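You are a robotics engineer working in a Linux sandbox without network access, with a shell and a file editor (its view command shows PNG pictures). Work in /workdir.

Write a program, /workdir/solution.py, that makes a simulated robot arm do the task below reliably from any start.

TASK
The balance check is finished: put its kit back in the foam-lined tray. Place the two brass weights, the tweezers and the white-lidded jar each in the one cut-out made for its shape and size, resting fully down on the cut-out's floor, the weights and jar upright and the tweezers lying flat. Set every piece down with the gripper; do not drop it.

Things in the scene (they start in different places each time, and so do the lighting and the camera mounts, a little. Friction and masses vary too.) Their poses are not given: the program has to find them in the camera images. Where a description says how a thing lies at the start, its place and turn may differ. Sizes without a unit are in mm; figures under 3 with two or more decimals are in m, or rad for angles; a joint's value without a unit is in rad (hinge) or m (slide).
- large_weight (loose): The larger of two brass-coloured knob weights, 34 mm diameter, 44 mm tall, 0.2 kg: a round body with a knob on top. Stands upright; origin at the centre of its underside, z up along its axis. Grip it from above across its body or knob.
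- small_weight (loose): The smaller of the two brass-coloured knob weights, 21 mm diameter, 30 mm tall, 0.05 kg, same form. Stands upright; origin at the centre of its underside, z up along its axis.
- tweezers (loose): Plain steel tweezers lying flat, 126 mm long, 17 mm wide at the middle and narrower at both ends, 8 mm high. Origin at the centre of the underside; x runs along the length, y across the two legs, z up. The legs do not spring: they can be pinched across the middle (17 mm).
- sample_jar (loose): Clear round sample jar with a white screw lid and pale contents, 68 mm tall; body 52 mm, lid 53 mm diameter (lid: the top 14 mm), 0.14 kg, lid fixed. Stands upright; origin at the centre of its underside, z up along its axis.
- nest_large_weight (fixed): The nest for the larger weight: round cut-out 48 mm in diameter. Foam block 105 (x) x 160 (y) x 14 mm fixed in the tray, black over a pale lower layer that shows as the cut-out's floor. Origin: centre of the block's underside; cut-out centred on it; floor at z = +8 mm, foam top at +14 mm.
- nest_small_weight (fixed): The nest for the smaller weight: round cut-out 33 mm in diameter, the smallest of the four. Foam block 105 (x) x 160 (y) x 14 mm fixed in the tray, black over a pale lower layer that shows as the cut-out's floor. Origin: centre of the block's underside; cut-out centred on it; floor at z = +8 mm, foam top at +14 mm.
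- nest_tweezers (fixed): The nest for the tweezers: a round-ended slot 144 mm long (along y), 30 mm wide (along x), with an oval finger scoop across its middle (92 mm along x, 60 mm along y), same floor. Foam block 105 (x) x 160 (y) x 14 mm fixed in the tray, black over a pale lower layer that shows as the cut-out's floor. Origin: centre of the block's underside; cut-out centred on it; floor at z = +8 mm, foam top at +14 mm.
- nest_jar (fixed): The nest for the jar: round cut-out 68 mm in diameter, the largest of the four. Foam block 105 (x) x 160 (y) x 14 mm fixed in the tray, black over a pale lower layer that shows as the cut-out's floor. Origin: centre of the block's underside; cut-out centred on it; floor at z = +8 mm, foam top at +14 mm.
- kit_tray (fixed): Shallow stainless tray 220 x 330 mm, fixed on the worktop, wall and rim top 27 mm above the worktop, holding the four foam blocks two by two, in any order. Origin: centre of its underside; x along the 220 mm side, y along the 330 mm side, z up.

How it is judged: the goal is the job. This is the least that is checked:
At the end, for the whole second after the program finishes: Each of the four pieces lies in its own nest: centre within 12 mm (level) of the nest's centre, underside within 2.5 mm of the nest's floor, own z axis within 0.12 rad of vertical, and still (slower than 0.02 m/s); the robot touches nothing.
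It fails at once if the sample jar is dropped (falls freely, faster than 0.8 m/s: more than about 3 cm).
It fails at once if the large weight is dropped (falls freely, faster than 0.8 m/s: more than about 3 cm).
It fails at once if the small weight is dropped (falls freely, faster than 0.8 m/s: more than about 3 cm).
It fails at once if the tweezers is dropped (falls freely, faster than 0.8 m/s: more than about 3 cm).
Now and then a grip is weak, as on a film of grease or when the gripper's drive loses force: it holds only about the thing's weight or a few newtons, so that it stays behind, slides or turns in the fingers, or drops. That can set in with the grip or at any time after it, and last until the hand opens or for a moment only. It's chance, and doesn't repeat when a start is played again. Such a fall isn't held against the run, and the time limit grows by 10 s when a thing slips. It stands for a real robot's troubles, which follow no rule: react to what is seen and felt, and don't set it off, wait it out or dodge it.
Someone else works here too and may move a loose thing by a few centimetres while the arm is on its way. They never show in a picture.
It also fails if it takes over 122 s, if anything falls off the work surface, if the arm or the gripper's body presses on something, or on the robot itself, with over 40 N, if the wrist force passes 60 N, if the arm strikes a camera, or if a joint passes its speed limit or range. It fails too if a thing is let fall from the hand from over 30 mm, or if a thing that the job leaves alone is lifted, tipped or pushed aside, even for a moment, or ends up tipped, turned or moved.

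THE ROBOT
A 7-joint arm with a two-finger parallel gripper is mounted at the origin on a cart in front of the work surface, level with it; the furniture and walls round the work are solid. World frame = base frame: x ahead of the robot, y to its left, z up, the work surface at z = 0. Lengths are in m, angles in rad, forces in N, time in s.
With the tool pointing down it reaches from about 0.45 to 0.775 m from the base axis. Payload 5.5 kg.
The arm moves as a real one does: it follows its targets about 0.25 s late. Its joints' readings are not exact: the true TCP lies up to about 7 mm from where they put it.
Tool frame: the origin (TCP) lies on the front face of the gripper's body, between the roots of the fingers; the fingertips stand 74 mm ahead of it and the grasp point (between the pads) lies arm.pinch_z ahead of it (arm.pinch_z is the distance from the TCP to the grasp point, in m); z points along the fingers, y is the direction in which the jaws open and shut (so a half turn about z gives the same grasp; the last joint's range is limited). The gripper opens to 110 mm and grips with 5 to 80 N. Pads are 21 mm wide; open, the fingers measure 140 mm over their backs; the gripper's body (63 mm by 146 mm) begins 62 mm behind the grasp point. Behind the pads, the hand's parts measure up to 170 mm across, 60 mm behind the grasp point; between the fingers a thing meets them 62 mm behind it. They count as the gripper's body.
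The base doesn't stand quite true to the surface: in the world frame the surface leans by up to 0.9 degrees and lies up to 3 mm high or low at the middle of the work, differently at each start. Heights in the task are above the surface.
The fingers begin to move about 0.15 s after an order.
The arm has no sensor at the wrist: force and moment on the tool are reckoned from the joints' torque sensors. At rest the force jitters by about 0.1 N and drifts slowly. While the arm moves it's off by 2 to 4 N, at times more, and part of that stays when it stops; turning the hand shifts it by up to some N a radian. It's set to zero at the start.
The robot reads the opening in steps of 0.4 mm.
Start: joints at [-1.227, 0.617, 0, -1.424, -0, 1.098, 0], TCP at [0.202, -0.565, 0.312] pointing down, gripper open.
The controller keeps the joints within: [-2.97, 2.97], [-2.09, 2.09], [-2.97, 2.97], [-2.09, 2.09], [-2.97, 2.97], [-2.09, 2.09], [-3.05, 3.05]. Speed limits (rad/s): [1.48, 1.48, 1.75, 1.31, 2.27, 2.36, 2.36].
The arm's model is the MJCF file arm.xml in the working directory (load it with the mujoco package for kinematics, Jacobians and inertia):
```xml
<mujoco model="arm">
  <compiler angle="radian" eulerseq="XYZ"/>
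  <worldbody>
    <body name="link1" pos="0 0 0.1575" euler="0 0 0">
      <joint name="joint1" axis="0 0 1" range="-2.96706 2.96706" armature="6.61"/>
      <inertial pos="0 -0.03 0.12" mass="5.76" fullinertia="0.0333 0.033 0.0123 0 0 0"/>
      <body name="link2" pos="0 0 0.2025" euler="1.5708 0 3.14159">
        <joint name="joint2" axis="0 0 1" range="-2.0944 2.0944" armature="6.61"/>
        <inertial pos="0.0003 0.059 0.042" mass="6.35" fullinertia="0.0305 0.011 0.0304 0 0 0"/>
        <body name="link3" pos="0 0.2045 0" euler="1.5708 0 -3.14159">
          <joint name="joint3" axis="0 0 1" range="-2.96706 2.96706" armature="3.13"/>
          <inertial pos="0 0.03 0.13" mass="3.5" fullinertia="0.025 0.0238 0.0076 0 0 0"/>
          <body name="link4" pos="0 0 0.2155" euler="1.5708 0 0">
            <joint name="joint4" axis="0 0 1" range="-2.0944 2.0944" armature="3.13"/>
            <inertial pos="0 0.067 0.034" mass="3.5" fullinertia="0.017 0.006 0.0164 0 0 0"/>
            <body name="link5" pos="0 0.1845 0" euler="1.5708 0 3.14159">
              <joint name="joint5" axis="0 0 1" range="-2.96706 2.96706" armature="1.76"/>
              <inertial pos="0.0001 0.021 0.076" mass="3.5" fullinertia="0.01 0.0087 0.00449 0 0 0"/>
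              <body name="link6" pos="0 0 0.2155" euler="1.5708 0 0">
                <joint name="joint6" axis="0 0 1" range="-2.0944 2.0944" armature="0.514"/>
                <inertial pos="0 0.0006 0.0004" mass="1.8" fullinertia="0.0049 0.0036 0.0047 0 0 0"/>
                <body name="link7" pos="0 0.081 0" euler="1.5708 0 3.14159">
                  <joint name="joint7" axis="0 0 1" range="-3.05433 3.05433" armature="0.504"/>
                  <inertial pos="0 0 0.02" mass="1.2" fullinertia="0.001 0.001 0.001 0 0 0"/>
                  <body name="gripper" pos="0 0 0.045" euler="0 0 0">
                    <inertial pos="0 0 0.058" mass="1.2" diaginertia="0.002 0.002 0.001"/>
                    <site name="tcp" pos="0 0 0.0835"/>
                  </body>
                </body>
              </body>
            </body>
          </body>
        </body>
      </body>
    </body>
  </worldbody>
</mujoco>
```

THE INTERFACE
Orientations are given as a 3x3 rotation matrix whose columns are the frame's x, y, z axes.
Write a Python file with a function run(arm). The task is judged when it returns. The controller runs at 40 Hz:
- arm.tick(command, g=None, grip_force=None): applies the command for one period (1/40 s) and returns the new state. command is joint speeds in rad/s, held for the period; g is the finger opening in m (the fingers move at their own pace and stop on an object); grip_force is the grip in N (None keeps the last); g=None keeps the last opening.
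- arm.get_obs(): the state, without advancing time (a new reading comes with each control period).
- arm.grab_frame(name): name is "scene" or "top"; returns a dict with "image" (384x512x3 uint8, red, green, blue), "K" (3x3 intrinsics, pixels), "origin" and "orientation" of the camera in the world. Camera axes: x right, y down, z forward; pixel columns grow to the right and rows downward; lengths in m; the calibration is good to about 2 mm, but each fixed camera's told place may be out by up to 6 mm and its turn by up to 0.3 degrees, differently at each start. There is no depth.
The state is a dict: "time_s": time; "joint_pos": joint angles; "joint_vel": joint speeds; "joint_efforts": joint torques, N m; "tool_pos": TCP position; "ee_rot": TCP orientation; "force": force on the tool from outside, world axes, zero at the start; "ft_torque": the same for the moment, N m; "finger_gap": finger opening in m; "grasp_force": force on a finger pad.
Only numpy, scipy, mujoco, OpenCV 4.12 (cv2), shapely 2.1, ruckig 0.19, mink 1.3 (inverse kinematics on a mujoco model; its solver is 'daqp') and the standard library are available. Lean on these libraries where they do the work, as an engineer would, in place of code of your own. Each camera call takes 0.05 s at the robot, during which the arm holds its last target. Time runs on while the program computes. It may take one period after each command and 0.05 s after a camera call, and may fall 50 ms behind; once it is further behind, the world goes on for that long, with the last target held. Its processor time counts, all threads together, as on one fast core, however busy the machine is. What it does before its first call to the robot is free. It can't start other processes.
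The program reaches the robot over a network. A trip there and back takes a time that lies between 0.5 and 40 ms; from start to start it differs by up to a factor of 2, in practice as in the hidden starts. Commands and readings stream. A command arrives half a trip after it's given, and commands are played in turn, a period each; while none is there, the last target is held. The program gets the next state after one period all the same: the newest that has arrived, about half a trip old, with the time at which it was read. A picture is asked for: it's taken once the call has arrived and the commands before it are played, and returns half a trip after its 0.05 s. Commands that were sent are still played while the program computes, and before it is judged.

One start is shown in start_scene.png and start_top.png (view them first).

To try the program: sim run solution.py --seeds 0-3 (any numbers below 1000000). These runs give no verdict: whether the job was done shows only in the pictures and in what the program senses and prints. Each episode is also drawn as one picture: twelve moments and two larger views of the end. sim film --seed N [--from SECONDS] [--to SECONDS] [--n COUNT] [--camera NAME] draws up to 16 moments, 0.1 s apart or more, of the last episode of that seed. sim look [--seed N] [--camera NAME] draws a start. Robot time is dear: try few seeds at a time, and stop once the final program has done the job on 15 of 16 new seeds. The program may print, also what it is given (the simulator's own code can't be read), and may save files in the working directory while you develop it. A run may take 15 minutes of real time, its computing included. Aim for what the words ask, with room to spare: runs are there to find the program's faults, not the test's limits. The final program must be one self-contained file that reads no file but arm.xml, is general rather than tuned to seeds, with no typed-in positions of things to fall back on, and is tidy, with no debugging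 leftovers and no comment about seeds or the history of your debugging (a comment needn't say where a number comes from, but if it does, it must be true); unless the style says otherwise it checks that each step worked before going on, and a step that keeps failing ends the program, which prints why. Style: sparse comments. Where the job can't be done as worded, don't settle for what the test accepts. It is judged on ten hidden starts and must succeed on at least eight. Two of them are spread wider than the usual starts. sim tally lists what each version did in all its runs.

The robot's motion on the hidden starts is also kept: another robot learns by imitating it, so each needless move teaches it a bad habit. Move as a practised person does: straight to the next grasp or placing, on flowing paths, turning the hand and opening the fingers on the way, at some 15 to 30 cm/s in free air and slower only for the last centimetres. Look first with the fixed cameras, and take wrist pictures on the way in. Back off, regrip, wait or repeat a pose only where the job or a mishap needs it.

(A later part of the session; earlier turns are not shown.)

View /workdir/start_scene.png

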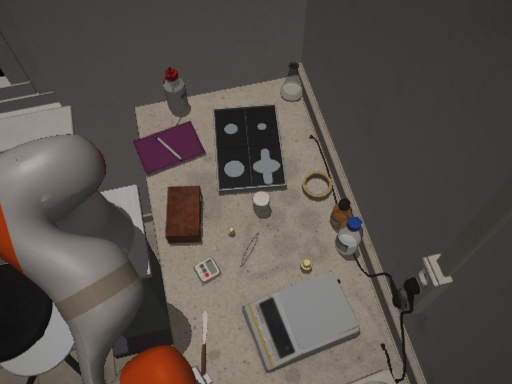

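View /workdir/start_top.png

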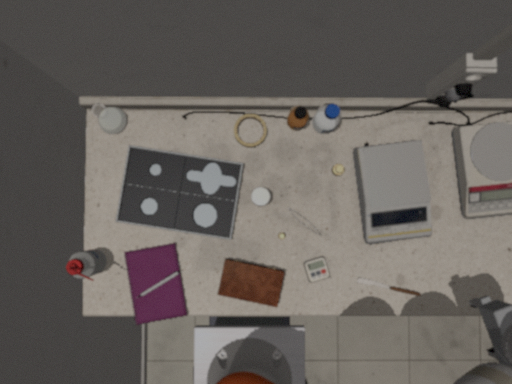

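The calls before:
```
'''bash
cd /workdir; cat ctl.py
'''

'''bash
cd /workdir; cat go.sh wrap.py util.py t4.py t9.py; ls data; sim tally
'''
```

```text


# ---------------------------------------------------------------- the bench

class Bench:
    """Where the tray, the pieces and everything else stand."""

    def __init__(self, scene, top):
        self.scene, self.top, self.kit = scene, top, make_kit()
        nests, self.heading = find_nests(scene, self.kit)
        top.origin[:2] += (nests - find_nests(top, self.kit)[0]).mean(0)
        self.tray = nests.mean(0)
        for piece, nest in zip(self.kit, nests):
            piece.nest = np.r_[nest, FLOOR]
        self.grid = Grid((0.5, -0.05), (0.35, 0.6), 0.005)
        self.cells = self.grid.points()

        for piece in self.kit[1:]:
            self.accept(piece, find_round([scene, top], piece, WORK_CENTRE, WORK_HALF, 0))
        self.map_heights()
        tweezers, lines = self.kit[0], thin_lines(scene, self.tray_mask)
        ignore = np.maximum(self.clutter, scene.cover([self.solid(piece, 0.002) for piece in self.kit[1:]]))
        self.accept(tweezers, find_tweezers(scene, lines, ignore, WORK_CENTRE, WORK_HALF, 0,
                                            lambda xy: self.has_room(xy) & ~self.in_tray(xy, 0.028)))
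        kit = cv2.dilate(scene.cover([outline(tweezers), *(self.solid(p, 0.004) for p in self.kit[1:])]), disc(4))
        # Small things of the worktop's own colour show only by their edges.
        edges = ((cv2.GaussianBlur(lines, (0, 0), 1.5) > 0.38) & (kit == 0) & (self.tray_mask == 0)).astype(np.uint8)
        self.clutter = np.maximum(self.clutter, cv2.dilate(edges, disc(2)))
        self.heights = np.maximum(self.heights, 0.016 * scene.plan(edges, self.grid, 0.008))

    @staticmethod
    def accept(piece, found):
        if found[2] < MIN_QUALITY:
            raise GiveUp(f"cannot find the {piece.name}")
        piece.pos, piece.angle, _ = found

    def map_heights(self):
        """Heights of unknown things: columns that look occupied to both cameras."""
        tray = box_corners((*-TRAY_HALF - 0.008, 0), (*TRAY_HALF + 0.008, RIM))
        tray[:, :2] = tray[:, :2] @ turn(self.heading).T + self.tray
        known = [tray] + [self.solid(piece, 0.008) for piece in self.kit[1:]]
        masks = [(view, view.clutter() * (1 - view.cover(known))) for view in (self.scene, self.top)]
        self.tray_mask = self.scene.cover([tray]).astype(np.float32)
        edges = cv2.morphologyEx(self.scene.light, cv2.MORPH_GRADIENT, disc(1)) > 0.4
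        self.clutter = np.maximum(cv2.dilate(masks[0][1], disc(1)), edges * cv2.dilate(self.tray_mask, disc(3)))
        self.heights = np.zeros(self.grid.shape, np.float32)
        for z in np.arange(0, TALLEST, 0.01):
            filled = np.minimum(*(view.plan(mask, self.grid, z) for view, mask in masks)) > 0.5
            self.heights[filled & (self.heights > z - 0.055)] = z + 0.01
        self.crowded = (cv2.dilate(self.heights, disc(6)) > 0.1) | (cv2.dilate(self.heights, disc(4)) > 0.015)
        self.crowded |= self.in_tray(self.cells, 0.012) & ~self.in_tray(self.cells, -0.02)
        self.heights[self.in_tray(self.cells, 0.002)] = RIM
        self.heights[self.in_tray(self.cells, -0.004)] = 0

    @staticmethod
    def solid(piece, margin):
        radius = piece.width / 2 + margin
        return np.vstack([circle(radius, 0), circle(radius, piece.height)]) + piece.pos

    def in_tray(self, xy, margin=0.0):
        return (np.abs((xy - self.tray) @ turn(self.heading)) < TRAY_HALF + margin).all(-1)

    def has_room(self, xy):
        cell = np.clip(np.round((xy - self.grid.origin) / self.grid.step), 0, np.subtract(self.grid.shape, 1))
        return ~self.crowded[tuple(np.moveaxis(cell.astype(int), -1, 0))] & (np.linalg.norm(xy, axis=-1) < REACH)

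    def surface(self, piece, xy):
        """Height of what a piece at xy stands on."""
        if not self.in_tray(xy):
            return 0.0
        hollows = self.kit if piece.drums else [piece]
        sunk = any(np.linalg.norm(xy - h.nest[:2]) < h.nest_radius - piece.width / 2 + 0.004 for h in hollows)
        return FLOOR if sunk else FOAM

    def search(self, views, piece, centre, half, base, arm, heading=None):
        if piece.drums:
            taken = [other.pos for other in self.kit[1:] if other is not piece]
            return find_round(views, piece, centre, half, base, taken)
        others = [self.solid(other, 0.004) for other in self.kit[1:]]
        ignore = np.maximum(self.clutter, cv2.dilate(views[0].cover([*others, *arm]), disc(1)))
        lines = thin_lines(views[0], self.tray_mask)
        return find_tweezers(views[0], lines, ignore, centre, half, base, self.has_room, heading)

    def relocate(self, views, piece, centre, half, arm):
        """Searches for a piece that may stand on the worktop, the foam or a cut-out's floor."""
        pos, angle, quality = self.search(views, piece, centre, half, piece.pos[2], arm)
        middle = (piece.drums[-1][2] if piece.name == "jar" else piece.height / 2) * UP
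        for _ in range(2):
            pos = views[0].slide(pos + middle, self.surface(piece, pos[:2]) + middle[2]) - middle
        return pos, angle, quality

    def obstacles(self, apart_from):
        """Places and heights of everything but one piece."""
        heights = self.heights.copy()
        for piece in self.kit:
            if piece is not apart_from:
                local = (self.cells - piece.pos[:2]) @ turn(piece.angle)
                half = (piece.width / 2 if piece.drums else TWEEZER_LENGTH / 2, piece.width / 2)
                under = ((local / np.add(half, 0.002)) ** 2).sum(2) < 1
                heights[under] = np.maximum(heights[under], piece.pos[2] + piece.height)
        return self.cells[heights > 0], heights[heights > 0]


def hand_distances(cells, xy, yaw, gap, span=PAD_WIDTH):
    """Level distances from cells to the fingers (with a load of that span) and to the hand's body."""
    local = np.abs((cells - xy) @ turn(yaw))
    halves = (gap / 2 + FINGER_THICKNESS, span / 2), (max(0.073, gap / 2 + 0.032), 0.0315)
    return [np.hypot(*np.maximum(local - half, 0).T) + np.minimum((local - half).max(1), 0) for half in halves]


def clearance(obstacles, tip, yaw, gap):
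    cells, heights = obstacles
    near = np.abs(cells - tip[:2]).max(1) < 0.13
    fingers, body = hand_distances(cells[near], tip[:2], yaw, gap)
    return min(fingers[heights[near] > tip[2] - 0.002].min(initial=1),
               body[heights[near] > tip[2] + FINGER_LENGTH - 0.006].min(initial=1))


def passing_height(obstacles, xy, yaw, gap, span, hang):
    """Fingertip height at which the hand and its load pass over what lies near."""
    cells, heights = obstacles
    near = np.abs(cells - xy).max(1) < 0.13
    fingers, body = hand_distances(cells[near], xy, yaw, gap, span)
    return PASSING_MARGIN + max(heights[near][fingers < 0.018].max(initial=0) + hang,
                                heights[near][body < 0.012].max(initial=0) - FINGER_LENGTH)


class Field:
    """A smooth function of place on the bench, fitted to noisy samples so that outliers count for little."""

    def __init__(self, expected, spread, slope, bend):
        self.prior = np.vstack([expected, np.zeros((5, len(expected)))])
        self.stiffness = np.diag(np.array([spread, slope, slope, bend, bend, bend]) ** -2.0)
        self.mean, self.cov, self.samples = self.prior, np.linalg.inv(self.stiffness), []

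    @staticmethod
    def terms(point):
        x, y = (point[:2] - WORK_CENTRE) / 0.3
        return np.array([1, x, y, x * x, x * y, y * y])

    def at(self, point):
        return self.terms(point) @ self.mean

    def doubt(self, terms):
        return float(np.sqrt(terms @ self.cov @ terms))

    def learn(self, terms, value, noise):
        self.samples.append((terms / noise, np.atleast_1d(value) / noise))
        rows, values = map(np.array, zip(*self.samples))
        trust = np.ones(len(rows))
        for _ in range(10):
            self.cov = np.linalg.inv(rows.T * trust @ rows + self.stiffness)
            self.mean = self.cov @ (rows.T * trust @ values + self.stiffness @ self.prior)
            trust = 1 / (1 + ((values - rows @ self.mean) ** 2).sum(1) / 5)


# ---------------------------------------------------------------- the arm

class Profile:
    """Jerk-limited motion of a few coordinates towards a goal that may change."""

    def __init__(self, start, acceleration):
        n = len(start)
        self.ruckig, self.input, self.output = Ruckig(n, DT), InputParameter(n), OutputParameter(n)
        self.input.synchronization = Synchronization.Phase
        self.acceleration = acceleration
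        self.reset(start)

    def reset(self, position):
        self.pos, self.vel, self.left = np.array(position, float), np.zeros(len(position)), 0.0
        self.input.current_position = list(self.pos)
        self.input.current_velocity = self.input.current_acceleration = list(self.vel)
        self.goal = None
        self.aim(self.pos, 1.0)

    def aim(self, goal, speed, end_speed=0.0):
        goal = np.array(goal, float, ndmin=1)
        if self.goal is not None and np.abs(goal - self.goal).max() < 1e-5 and speed == self.speed:
            return
        self.goal, self.speed, self.left = goal, speed, max(self.left, DT)
        way = goal - self.pos
        share = np.maximum(np.abs(way) / max(np.linalg.norm(way), 1e-9), 0.5)
        self.input.target_position = list(goal)
        self.input.target_velocity = [end_speed] * len(goal)
        self.input.max_velocity = list(speed * share)
        self.input.max_acceleration = list(self.acceleration * share)
        self.input.max_jerk = list(7 * self.acceleration * share)

    def advance(self):
        if self.left > 0:
            self.ruckig.update(self.input, self.output)
            self.output.pass_to_input(self.input)
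            self.pos, self.vel = np.array(self.output.new_position), np.array(self.output.new_velocity)
            self.left = max(self.output.trajectory.duration - self.output.time, 0.0)


def attitude(angles):
    """Tool orientation for (heading of the jaws, tilt about the jaws' axis, tilt across it)."""
    down = np.array([[0.0, 1, 0], [1, 0, 0], [0, 0, -1]])
    return Rotation.from_euler("ZYX", [angles[0], angles[2], angles[1]]).as_matrix() @ down


class Robot:
    """Streams fingertip motion to the arm."""

    def __init__(self, arm):
        self.arm = arm
        self.model = mujoco.MjModel.from_xml_path("arm.xml")
        self.data = mujoco.MjData(self.model)
        self.ik = mink.Configuration(self.model)
        self.reach = mink.FrameTask("tcp", "site", position_cost=1.0, orientation_cost=0.3)
        self.elbow = mink.PostureTask(self.model, cost=[0, 0, 0.02, 0, 0, 0, 0])
        self.elbow.set_target(np.zeros(7))
        self.limits = [mink.ConfigurationLimit(self.model, min_distance_from_limits=0.012)]

        self.state = arm.get_obs()
        self.sent = np.array(self.state["joint_pos"])
        self.ik.update(self.sent)
        rot = self.state["ee_rot"]
        self.xy, self.z = Profile(self.tip[:2], 0.8), Profile(self.tip[2:], 0.9)
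        self.angles = Profile([np.arctan2(rot[1, 1], rot[0, 1]), 0, 0], 4.0)
        self.opening, self.recoil = self.gap, 0.0
        self.lifts = [0.0] * 16

    @property
    def tip(self):
        return self.state["tool_pos"] + FINGER_LENGTH * self.state["ee_rot"][:, 2]

    @property
    def gap(self):
        return self.state["finger_gap"]

    @property
    def push(self):
        """Recent rise of the upward force on the hand."""
        return self.lifts[-1] - np.median(self.lifts[-16:-4])

    def step(self):
        profiles = self.xy, self.z, self.angles
        for profile in profiles:
            profile.advance()
        xy, z, angles = (p.pos + LEAD * p.vel for p in profiles)
        tip, rot = np.r_[xy, z + self.recoil], attitude(angles)
        self.recoil = 0.0
        wrist = tip - WRIST_TO_TIP * rot[:, 2]
        radius = np.hypot(*wrist[:2])
        least = np.sqrt(max(NEAREST_WRIST ** 2 - (wrist[2] - SHOULDER_HEIGHT) ** 2, 0))
        tip[:2] += max(least / radius - 1, 0) * wrist[:2]
        self.reach.set_target(mink.SE3.from_rotation_and_translation(
            mink.SO3.from_matrix(rot), tip - FINGER_LENGTH * rot[:, 2]))
        for _ in range(2):
            self.ik.integrate_inplace(
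                mink.solve_ik(self.ik, [self.reach, self.elbow], DT, "daqp", 1e-8, limits=self.limits), DT)
        speeds = (self.ik.q - self.sent) / DT
        speeds /= max(1.0, np.abs(speeds / JOINT_SPEEDS).max() / 0.9)
        self.sent += speeds * DT
        self.state = self.arm.tick(speeds, g=self.opening, grip_force=GRIP)
        self.lifts = self.lifts[-15:] + [self.state["force"][2]]

    def stop_sinking(self):
        """Cancels the downward speed at once and rests just clear of the contact."""
        self.recoil = min(0.6 * abs(self.z.vel[0]), 0.01)
        self.z.reset(self.tip[2:] + 0.0004)

    def halt(self):
        self.xy.reset(self.tip[:2])
        self.z.reset(self.tip[2:])
        self.angles.reset(self.angles.pos - LEAD * self.angles.vel)

    def picture(self, name):
        """A frame, and the tool's place and orientation when it was taken."""
        before = self.arm.get_obs()
        frame = self.arm.grab_frame(name)
        self.state = after = self.arm.get_obs()
        share = np.clip(1 - EXPOSURE_LAG / max(after["time_s"] - before["time_s"], 1e-3), 0, 1)
        self.pose_model(before["joint_pos"] + share * (after["joint_pos"] - before["joint_pos"]))
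        return frame, self.data.site_xpos[0].copy(), self.data.site_xmat[0].reshape(3, 3).copy()

    def pose_model(self, joints):
        self.data.qpos[:] = joints
        mujoco.mj_kinematics(self.model, self.data)

    def solids(self):
        """Convex bounds of the arm and hand as they stand."""
        self.pose_model(self.state["joint_pos"])
        ball = np.vstack([np.roll(circle(1, 0, 12), k, axis=1) for k in range(3)])
        shoulder, elbow, wrist, flange = (self.data.body(n).xpos for n in ("link2", "link4", "link6", "gripper"))
        links = ((shoulder, 0.11, elbow, 0.11), (elbow, 0.11, wrist, 0.10), (wrist, 0.08, flange, 0.055))
        return ([np.vstack([a + ra * ball, b + rb * ball]) for a, ra, b, rb in links]
                + hand_solids(self.tip, self.state["ee_rot"], self.gap))


def hand_solids(tip, rot, gap):
    w, g = PAD_WIDTH / 2, gap / 2
    boxes = [box_corners((*-BODY_HALF, -BODY_HEIGHT - FINGER_LENGTH), (*BODY_HALF, -FINGER_LENGTH))]
    boxes += [box_corners((-w, s * g, -FINGER_LENGTH), (w, s * (g + FINGER_THICKNESS), 0)) for s in (-1, 1)]
    return [tip + box @ rot.T for box in boxes]


# ---------------------------------------------------------------- the job

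class Job:
    def __init__(self, arm):
        self.robot = Robot(arm)
        scene = View([arm.grab_frame("scene") for _ in range(2)])
        self.bench = Bench(scene, View([arm.grab_frame("top")]))
        self.drift = Field([0, 0], 0.008, 0.002, 0.0006)      # where the hand is seen, less where its joints put it
< truncated lines 308-390 >
...drums and np.linalg.norm(p.pos - piece.pos) < 0.11]
        if moved or not any([self.has_moved(view, p, solids) for p in neighbours]):
            return bool(moved)
        tip = piece.pos + piece.grip_height * UP
        return clearance(self.bench.obstacles(piece), tip, self.robot.angles.goal[0], self.robot.opening) < 0.008

    def survey(self, piece):
        """Swings the arm out of both cameras' way and finds a piece anew."""
        robot, bench = self.robot, self.bench
        for bearing in ([0.5] if piece.pos[1] < -0.03 else []) + [-1.0]:
            spot = np.r_[turn(bearing) @ [0.52, 0], 0.2]
            yaw = np.clip(robot.angles.pos[0], bearing - 1.3, bearing + 4.4)
            for _ in self.fly(piece, lambda: spot, np.array([yaw, 0, 0]), piece.width + 2 * JAW_ROOM, spot[2]):
                pass
            self.leave = 0.0
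            views, solids = [View([robot.picture("scene")[0]], bench.scene), self.look_down()], self.arm_solids()
            for view in views[:2 if piece.drums else 1]:
                self.confirm(view, self.to_confirm(view, solids), solids)
            if piece.confirmed:
                return
            found = bench.relocate(views, piece, WORK_CENTRE, WORK_HALF, solids)
            LOG('survey', piece.name, np.round(found[0]*1e3), '%.2f q %.2f'%found[1:])
            if found[2] > MIN_QUALITY:
                break
        bench.accept(piece, found)
        if piece.name.endswith("weight") and toppled(views, piece):
            raise GiveUp(f"the {piece.name} lies on its side")
        piece.stowed = False

    # ---- planning

    def choose_yaw(self, piece, tip, gap, headings, wanted_room):
        """The cheapest reachable heading of the jaws, and the room the hand has there."""
        obstacles, start = self.bench.obstacles(piece), self.robot.angles.pos[0]
        sight = tip - self.bench.scene.origin
        broadside = np.arctan2(sight[1], sight[0]) + np.pi / 2
        best = (np.inf,)
        for heading in headings:
            room = clearance(obstacles, tip, heading, gap)
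            cost = 8 * max(1 - room / wanted_room, 0) ** 2 + 0.8 * half_turn_wrap(heading - broadside) ** 2
            for yaw in half_turn_wrap(heading) + np.pi * np.arange(-1, 2):
                if abs(yaw - np.arctan2(tip[1], tip[0]) - np.pi / 2) < 2.95:
                    best = min(best, (cost + 0.4 * abs(yaw - start), yaw, room))
        return best[1:]

    def any_heading(self):
        return self.robot.angles.pos[0] + np.arange(0, np.pi, np.pi / 24)

    def plan_grasp(self, piece):
        tip = piece.pos + piece.grip_height * UP
        headings = self.any_heading() if piece.drums else [piece.angle + np.pi / 2]
        for gap in piece.width + JAW_ROOM * np.array([2, 1.2]):
            yaw, room = self.choose_yaw(piece, tip, gap, headings, 0.02)
            if room > 0.006:
                break
        radius = np.hypot(*tip[:2])
        lean = max(NEAREST_WRIST + 0.003 - radius, 0) / WRIST_TO_TIP
        return np.r_[yaw, lean * np.array([-tip[1], tip[0]]) / radius @ turn(yaw)], gap, room

    def next_piece(self):
        """The first piece of the kit, still out, that is in sight and that the hand has room to take."""
        left = [piece for piece in self.bench.kit if not piece.stowed]
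        roomy = (p for p in left if self.in_sight(self.bench.scene, p) and self.plan_grasp(p)[2] > 0.006)
        return next(roomy, None) or max(left, key=lambda piece: self.plan_grasp(piece)[2], default=None)

    # ---- moving

    def fly(self, piece, goal, angles, gap, hover, hang=None):
        """Arcs up, over what lies between and down to hover over goal(). Yields after each period.

        hang is how far the piece reaches below the fingertips, if it is being carried.
        """
        robot, obstacles = self.robot, self.bench.obstacles(piece)
        span = PAD_WIDTH if hang is None else max(piece.width, PAD_WIDTH) if piece.drums else TWEEZER_LENGTH
        start, end = np.r_[robot.xy.pos, robot.angles.pos[0]], np.r_[goal()[:2], angles[0]]
        length = np.linalg.norm((end - start)[:2])
        way = np.linspace(start, end, 3 + int(length / 0.025))
        to_end = np.linspace(length, 0, len(way))
        needed = np.array([passing_height(obstacles, w[:2], w[2], max(gap, robot.gap), span, hang or 0) for w in way])
        needed += self.level.at(end)[0]
        leave = max(self.leave, needed[to_end > length - 0.04].max())
        hover = max(hover, needed[to_end < 0.03].max())
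        under_way = False
        while True:
            under_way = under_way or robot.z.pos[0] + 0.12 * robot.z.vel[0] > leave - 0.002
            if under_way:
                robot.xy.aim(goal()[:2], TRAVEL_SPEED)
                robot.angles.aim(angles, TURN_SPEED)
                if hang is None:
                    robot.opening = gap
            distance = np.linalg.norm(goal()[:2] - robot.xy.pos)
            cruise = max(needed[to_end < distance + 0.03].max(), hover, 0 if under_way else leave)
            glide = hover + 0.12 * ((max(robot.xy.left, robot.angles.left) if under_way else 1) - 0.3)
            robot.z.aim(max(cruise, min(glide, max(robot.z.pos[0], cruise + 0.008))), RISE_SPEED)
            robot.step()
            yield
            left, above = max(robot.xy.left, robot.angles.left), robot.z.pos[0] - hover
            if under_way and above > -0.004 and left < 0.22 + np.clip(above / 0.25, 0, 0.1):
                return

    def descend(self, goal, legs):
        """Sinks onto goal() by legs of (height above it, speed). Yields whether the hand touches."""
        robot, level = self.robot, goal()[2]
        for (height, speed), (_, next_speed) in zip(legs, [*legs[1:], (0, 0.0)]):
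            if robot.z.pos[0] < level + height and next_speed:
                continue
            robot.z.aim(level + height, speed, -next_speed)
            while robot.z.left:
                robot.xy.aim(goal()[:2], 0.1)
                robot.step()
                if robot.push > (2 * TOUCH if speed > CREEP else TOUCH):
                    robot.stop_sinking()
                    LOG('  touch push %.1f dz %.1f v %.3f tipz %.1f'%(robot.push,(robot.tip[2]-level)*1e3,speed,robot.tip[2]*1e3))
                    yield True
                    return
                yield False

    def move_fingers(self, opening):
        """Opens or closes the hand, and uses the pause to check on the tray."""
        robot, bench = self.robot, self.bench
        robot.opening = opening
        for _ in range(3):
            robot.step()
        view, solids = self.look(), self.arm_solids()
        self.confirm(view, self.to_confirm(view, solids), solids)
        if opening:
            for piece in self.loose_in_sight(view, solids):
                if np.linalg.norm(piece.pos - robot.tip) > 0.1:
                    self.has_moved(view, piece, solids)
        elif pieces := [piece for piece in self.to_confirm(bench.top, solids) if piece.drums]:
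            self.confirm(self.look_down(), pieces, solids)
        gaps = []
        while len(gaps) < 30:
            robot.step()
            gaps.append(robot.gap)
            squeezing = opening == 0 and robot.state["grasp_force"] > 0.6 * GRIP
            if abs(robot.gap - opening) < 0.003 or (squeezing and len(gaps) > 2 and np.ptp(gaps[-3:]) < 0.0005):
                return

    # ---- the steps

    def approach(self, piece):
        """Brings the open fingers round a piece. False if it has been moved meanwhile."""
        robot = self.robot
        angles, gap, _ = self.plan_grasp(piece)
        level = self.level.at(piece.pos)[0]
        over = level + piece.pos[2] + piece.height + PASSING_MARGIN
        last_look = max(level + self.viewing_height(piece, angles, gap) + 0.015, over + 0.022)
        LOG('approach', piece.name, np.round(piece.pos*1e3), np.round(angles,2), 'room %.3f look %.3f'%(_,last_look))

        def goal():
            return self.to_arm(piece.pos + piece.grip_height * UP)

        for _ in self.fly(piece, goal, angles, gap, last_look):
            pass
        self.leave = over
        doubt = self.level.doubt(Field.terms(piece.pos))
        unsure = 1.7 * doubt + (0.008 if piece.fallen else 0)
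        # The tweezers are too thin to take by sight alone: the fingertips feel for the surface.
        legs = [(0, SINK_SPEED)] if piece.drums else [(unsure, SINK_SPEED), (-0.016, FEEL)]
        looked = touched = False
        for touched in self.descend(goal, legs):
            if not looked and robot.tip[2] < last_look + 0.006:
                looked = True
                if self.way_changed(piece):
                    robot.stop_sinking()
                    return False
        if touched == bool(piece.drums):
            raise Mishap(f"the fingers did not come down round the {piece.name}")
        if touched:
            robot.z.reset(robot.tip[2:] + piece.grip_height)
        return True

    def grip(self, piece):
        robot = self.robot
        self.move_fingers(0.0)
        LOG('  grip gap %.1f f %.1f'%(robot.gap*1e3, robot.state['grasp_force']))
        if abs(robot.gap - piece.width) > 0.003 or robot.state["grasp_force"] < 0.6 * GRIP:
            self.move_fingers(piece.width + 2 * JAW_ROOM)
            raise Mishap(f"no firm grip on the {piece.name}")
        if not piece.drums and not piece.fallen:
            self.level.learn(Field.terms(piece.pos), robot.z.pos[0] - piece.grip_height - piece.pos[2], 0.0005)

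    def slipping(self, piece, width, origin):
        """Whether a grip taken at this width and place is giving way. Raises once the hand is empty."""
        robot, squeeze = self.robot, self.robot.state["grasp_force"]
        if robot.gap < 0.4 * width and squeeze < 1:
            robot.xy.aim(robot.xy.pos + 0.25 * robot.xy.vel, TRAVEL_SPEED)
            robot.opening = piece.width + 2 * JAW_ROOM
            if np.linalg.norm(robot.tip[:2] - origin[:2]) < 0.015:
                raise Mishap(f"the {piece.name} stayed behind")
            piece.pos, piece.fallen = np.r_[robot.tip[:2], self.bench.surface(piece, robot.tip[:2])], True
            raise Lost(f"the {piece.name} fell from the hand")
        return abs(robot.gap - width) > 0.0009 or squeeze < 0.7 * GRIP

    def put_back(self, origin, gap, slipping):
        """Breaks off a lift and lets go where the piece was taken."""
        self.robot.halt()
        for _ in range(4):
            self.robot.step()
            slipping()
        for _ in self.descend(lambda: origin, [(0.002, 0.025), (0, CREEP)]):
            slipping()
        self.move_fingers(gap)

    def stow(self, piece):
        """Carries the gripped piece to its cut-out and sets it down."""
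        robot, bench = self.robot, self.bench
        origin = np.r_[robot.xy.pos, robot.z.pos]
        slipping = partial(self.slipping, piece, robot.gap, origin)
        held = origin - self.to_arm(piece.pos)
        aside = (held[:2] @ turn(robot.angles.pos[0]))[1]
        hang = held[2] if piece.drums else piece.grip_height
        gap = piece.width + 0.013
        headings = self.any_heading() if piece.drums else [bench.heading]
        yaw, _ = self.choose_yaw(piece, piece.nest + hang * UP, gap, headings, 0.01)
        angles = np.array([yaw, robot.angles.pos[1], 0])
        LOG('stow held', np.round(held*1e3,1), 'aside %.1f yaw %.2f room %.3f'%(aside*1e3,yaw,_))

        def goal():
            return self.to_arm(piece.nest) + np.r_[turn(yaw) @ [0, aside], hang]

        terms = Field.terms(piece.nest) - Field.terms(piece.pos)
        doubt = self.level.doubt(terms) + (0.002 if piece.pos[2] else 0)
        early = 2 * doubt + 0.001
        hover = goal()[2] + max(early, FOAM - FLOOR) + PASSING_MARGIN + 0.002
        legs = [(early, SINK_SPEED), (-3 * doubt - 0.005, CREEP)]
        self.leave = self.to_arm(piece.pos)[2] + max(piece.height, 0.02)
        slid = any(slipping() for _ in self.fly(piece, goal, angles, gap, hover, hang))
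        if slid:
            LOG('SLIP gap %.1f f %.1f'%(robot.gap*1e3, robot.state['grasp_force']), np.round((robot.tip-origin)*1e3))
            if np.linalg.norm(robot.xy.pos - origin[:2]) < 0.01:
                self.put_back(origin, gap, slipping)
                raise Mishap(f"the grip on the {piece.name} gave way")
            slack = piece.height - hang
            legs = [(early + slack, SINK_SPEED), (early, 0.02), legs[-1]]
            for _ in self.fly(piece, goal, angles, gap, hover + slack, hang + slack):
                slipping()

        looked = touched = False
        for touched in self.descend(goal, legs):
            slid = slipping() or slid
            if not looked and not touched and robot.xy.left < 0.1:
                looked = True
                self.look()
        error = robot.tip[2] - goal()[2]
        if touched and not slid and not piece.pos[2] and error < 0.002 + 3 * doubt:
            self.level.learn(terms, terms @ self.level.mean + error, 0.0007)
        piece.doubtful = not touched or abs(error) > 0.003 + doubt
        piece.pos, piece.angle = piece.nest, bench.heading + np.pi / 2
        self.move_fingers(gap)
        piece.stowed = True
        self.leave = self.to_arm(piece.nest)[2] + max(piece.height + 0.006, 0.02)

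    def withdraw(self, piece):
        """Lifts the hand clear and looks at the tray."""
        robot = self.robot
        robot.z.aim(self.viewing_height(piece, robot.angles.pos, robot.gap) + 0.03, RISE_SPEED)
        while robot.z.left:
            robot.step()
        view, solids = self.look(), self.arm_solids()
        self.confirm(view, self.to_confirm(view, solids), solids)

    def count_try(self, piece, reason):
        piece.tries += 1
        print(f"{self.robot.state['time_s']:.1f} s: {reason}")
        if piece.tries >= MAX_TRIES:
            raise GiveUp(f"{reason}, on try {piece.tries}")

    def put_away(self, piece):
        while not piece.stowed:
            try:
                if not any(self.approach(piece) for _ in range(4)):
                    raise Lost(f"no steady sighting of the {piece.name}")
                self.grip(piece)
                self.stow(piece)
            except Mishap as mishap:
                self.count_try(piece, mishap)
                if isinstance(mishap, Lost) or piece.tries > 2:
                    self.survey(piece)

    def run(self):
        while piece := self.next_piece():
            self.put_away(piece)
            if all(other.stowed for other in self.bench.kit):
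                self.withdraw(piece)
                for other in self.bench.kit:
                    if other.stowed and not other.confirmed:
                        self.survey(other)
                        if not other.stowed:
                            self.count_try(other, f"found the {other.name} out of place")
        print("All four pieces are in their cut-outs.")


def run(arm):
    try:
        Job(arm).run()
    except GiveUp as reason:
        print(f"Stopped: {reason}.")
```

```text
cat vis.py ctl.py wrap.py > dev.py
sim run dev.py --seeds $1 > o.txt; grep -v -e "  hand" -e "stow held" -e "grip gap" -e "relook.*\[ *-\?[01]\.[0-9]* *-\?[01]\.[0-9]* .*q [01]\.[5-90]" o.txt
python - <<'P'
import re,os
for s,k in re.findall(r'seed (\d+): .*?saved (\d+)',open('o.txt').read(),re.S): os.rename(f'data/t{k}.pkl',f'data/r{s}.pkl')
P

import pickle, time, traceback
_A=None
def LOG(*a):
    if _A: print('%.2f'%_A.last['time_s'],*a)
class _W:
    def __init__(s,arm): s.a=arm; s.log=[]; s.fr=[]; s.last={'time_s':0}; s.pinch_z=arm.pinch_z
    def get_obs(s): s.last=s.a.get_obs(); return s.last
    def tick(s,c,g=None,grip_force=None): s.last=s.a.tick(c,g=g,grip_force=grip_force); s.log.append((np.array(c),g,s.last)); return s.last
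    def grab_frame(s,n):
        b=s.a.get_obs(); f=s.a.grab_frame(n); s.fr.append((n,b,f,s.a.get_obs())); return f
def run(arm):
    try: run2(arm)
    finally:
        w=_A; k='%d'%(w.fr[0][2]['origin'][0]*1e7)
        pickle.dump((w.log,w.fr),open('data/t%s.pkl'%k,'wb')); print('saved',k)
def run2(arm):
    global _A
    _A=w=_W(arm); job=None
    try:
        job=Job(w); job.run(); LOG('DONE')
    except Exception: LOG(traceback.format_exc()[-700:])
    if job:
        r=job.robot; n=len(w.log)
        if r.gap>.002 and r.opening==0:
            for _ in range(20): r.step()
        r.z.aim(.2,.25)
        while r.z.left>.3: r.step()
        r.xy.aim([.43,-.2],.35)
        while r.xy.left: r.step()
        T=View([w.grab_frame('top') for _ in range(2)],job.bench.top); nt,h=find_nests(job.bench.top,job.bench.kit)
        for p,ne in list(zip(job.bench.kit,nt))[1:]:
            pos,_,q=find_round([T],p,ne,.02,FLOOR); print('TOP',p.name,np.round((pos[:2]-ne)*1e3,1),'%.2f'%q)
import pickle,cv2,numpy as np
def load(s): return pickle.load(open(f'data/s{s}.pkl','rb'))
def pr(c,p):
    x=(np.asarray(p)-c['origin'])@c['orientation']@c['K'].T; return x[...,:2]/x[...,2:]
def tile(ims,n):
    ims=list(ims)
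    while len(ims)%n: ims.append(0*ims[0])
    return np.vstack([np.hstack(ims[i:i+n]) for i in range(0,len(ims),n)])
from util import *
exec(open('vis.py').read()+open('ctl.py').read())
cl=[]
for s in range(19):
    if s<14: f=load(s); b=Bench(View(f['scene'][:2]),View(f['top'][:1]))
    else: log,fr=pickle.load(open(f'data/r{s}.pkl','rb')); b=Bench(View([fr[0][2],fr[1][2]]),View([fr[2][2]]))
    p=b.kit[0]; r=b.search([b.scene],p,WORK_CENTRE,WORK_HALF,0,[outline(p)])
    b2=Bench.__new__(Bench); b2.__dict__.update(b.__dict__); b2.map_heights()
    ig=np.maximum(b2.clutter,cv2.dilate(b.scene.cover([outline(p)]+[b.solid(q,.002) for q in b.kit[1:]]),disc(1)))
    r0=find_tweezers(b.scene,thin_lines(b.scene,b.tray_mask),ig,WORK_CENTRE,WORK_HALF,0,lambda xy:b.has_room(xy)&~b.in_tray(xy,.01))
    print(s,np.round(p.pos*1e3),'%.2f'%b.search([b.scene],p,p.pos,.02,0,[])[2],'init false %.2f'%r0[2],np.round(r0[0]*1e3),'later false %.2f'%r[2],np.round((r[0][:2]-b.tray)@turn(b.heading)*1e3),'%.2f'%(r[1]-b.heading),[round(float(toppled([b.scene,b.top],q)),2) for q in b.kit[2:]])
    cl.append(cv2.resize(cv2.applyColorMap((np.sqrt(b.heights[::-1,::-1])*600).astype(np.uint8),cv2.COLORMAP_JET),None,fx=1.6,fy=1.6))
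cv2.imwrite('h.png',tile(cl,4))
from util import *
exec(open('vis.py').read()+open('ctl.py').read())
class A:
    def get_obs(s): return s.o
for s in range(12):
    log,fr=pickle.load(open(f'data/r{s}.pkl','rb')); b=Bench(View([fr[0][2],fr[1][2]]),View([fr[2][2]])); p=b.kit[0]
    q0=b.search([b.scene],p,p.pos,.07,0,[])[2]
    for k in ((3,5,6,7) if s==7 else (3,)):
        n,bo,f,a=fr[k]; arm=A(); arm.o=a; r=Robot(arm); V=View([f],b.scene); sh=find_hand(V,a['tool_pos'],a['ee_rot'],6.5)[0]
        d=V.unproject(V.project(a['tool_pos'])+sh,a['tool_pos'][2])-a['tool_pos']; sol=[x+d for x in r.solids()]
        best=b.search([V],p,p.pos,.07,0,sol); old=b.search([V],p,p.pos,0,0,sol,p.angle)
        fake=[b.search([V],p,p.pos+np.r_[turn(p.angle+t)@[.02,0],0],0,0,sol,p.angle)[2] for t in np.arange(0,6.2,np.pi/4)]
        o=outline(p); cover=np.vstack([o+[i,j,0] for i in(-.01,.01) for j in(-.01,.01)]); false=b.search([V],p,p.pos,.07,0,sol+[cover])
        print(s,'init %.2f best %.2f'%(q0,best[2]),np.round((best[0]-p.pos)[:2]*1e3,1),'old %.2f'%old[2],'shifted',np.round(fake,2),'false %.2f'%false[2],'seen %.2f'%V.share_seen(o,sol))
k9.pkl
p2.pkl
r0.pkl
r1.pkl
r10.pkl
r11.pkl
r12.pkl
r13.pkl
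r14.pkl
r15.pkl
r16.pkl
r17.pkl
r18.pkl
r19.pkl
r2.pkl
r20.pkl
r21.pkl
r22.pkl
r23.pkl
r3.pkl
r4.pkl
r5.pkl
r6.pkl
r7.pkl
r8.pkl
r9.pkl
s0.pkl
s1.pkl
s10.pkl
s11.pkl
s12.pkl
s13.pkl
s2.pkl
s3.pkl
s4.pkl
s5.pkl
s6.pkl
s7.pkl
s8.pkl
s9.pkl
versions 1-2: 14 runs
version 3, probe2.py: 1 runs, on seeds 0; peak wrist force 3 N, highest fall 0 mm, largest shift of a thing to be left alone 0 mm
version 4, dev.py: 1 runs, on seeds 0; peak wrist force 2 N, highest fall 0 mm, largest shift of a thing to be left alone 0 mm
version 5, dev.py: 2 runs, on seeds 0-1; peak wrist force 76 N, highest fall 0 mm, largest shift of a thing to be left alone 0 mm
version 6, dev.py: 1 runs, on seeds 0; peak wrist force 47 N, highest fall 0 mm, largest shift of a thing to be left alone 0 mm
version 7, dev.py: 3 runs, on seeds 0-2; peak wrist force 60 N, highest fall 0 mm, largest shift of a thing to be left alone 0 mm
version 8, dev.py: 4 runs, on seeds 2-5; peak wrist force 24 N, highest fall 0 mm, largest shift of a thing to be left alone 0 mm
version 9, dev.py: 6 runs, on seeds 6-11; peak wrist force 43 N, highest fall 0 mm, largest shift of a thing to be left alone 0 mm
version 10, dev.py: 8 runs, on seeds 7,12-18; peak wrist force 40 N, highest fall 0 mm, largest shift of a thing to be left alone 0 mm
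version 11, dev.py: 1 runs, on seeds 19; peak wrist force 14 N, highest fall 0 mm, largest shift of a thing to be left alone 0 mm
version 12, dev.py: 1 runs, on seeds 15; peak wrist force 44 N, highest fall 0 mm, largest shift of a thing to be left alone 0 mm
version 13, dev.py: 1 runs, on seeds 9; peak wrist force 18 N, highest fall 1 mm, largest shift of a thing to be left alone 0 mm
version 14, dev.py: 4 runs, on seeds 20-23; peak wrist force 54 N, highest fall 0 mm, largest shift of a thing to be left alone 0 mm
The program as it stands hasn't run.
```

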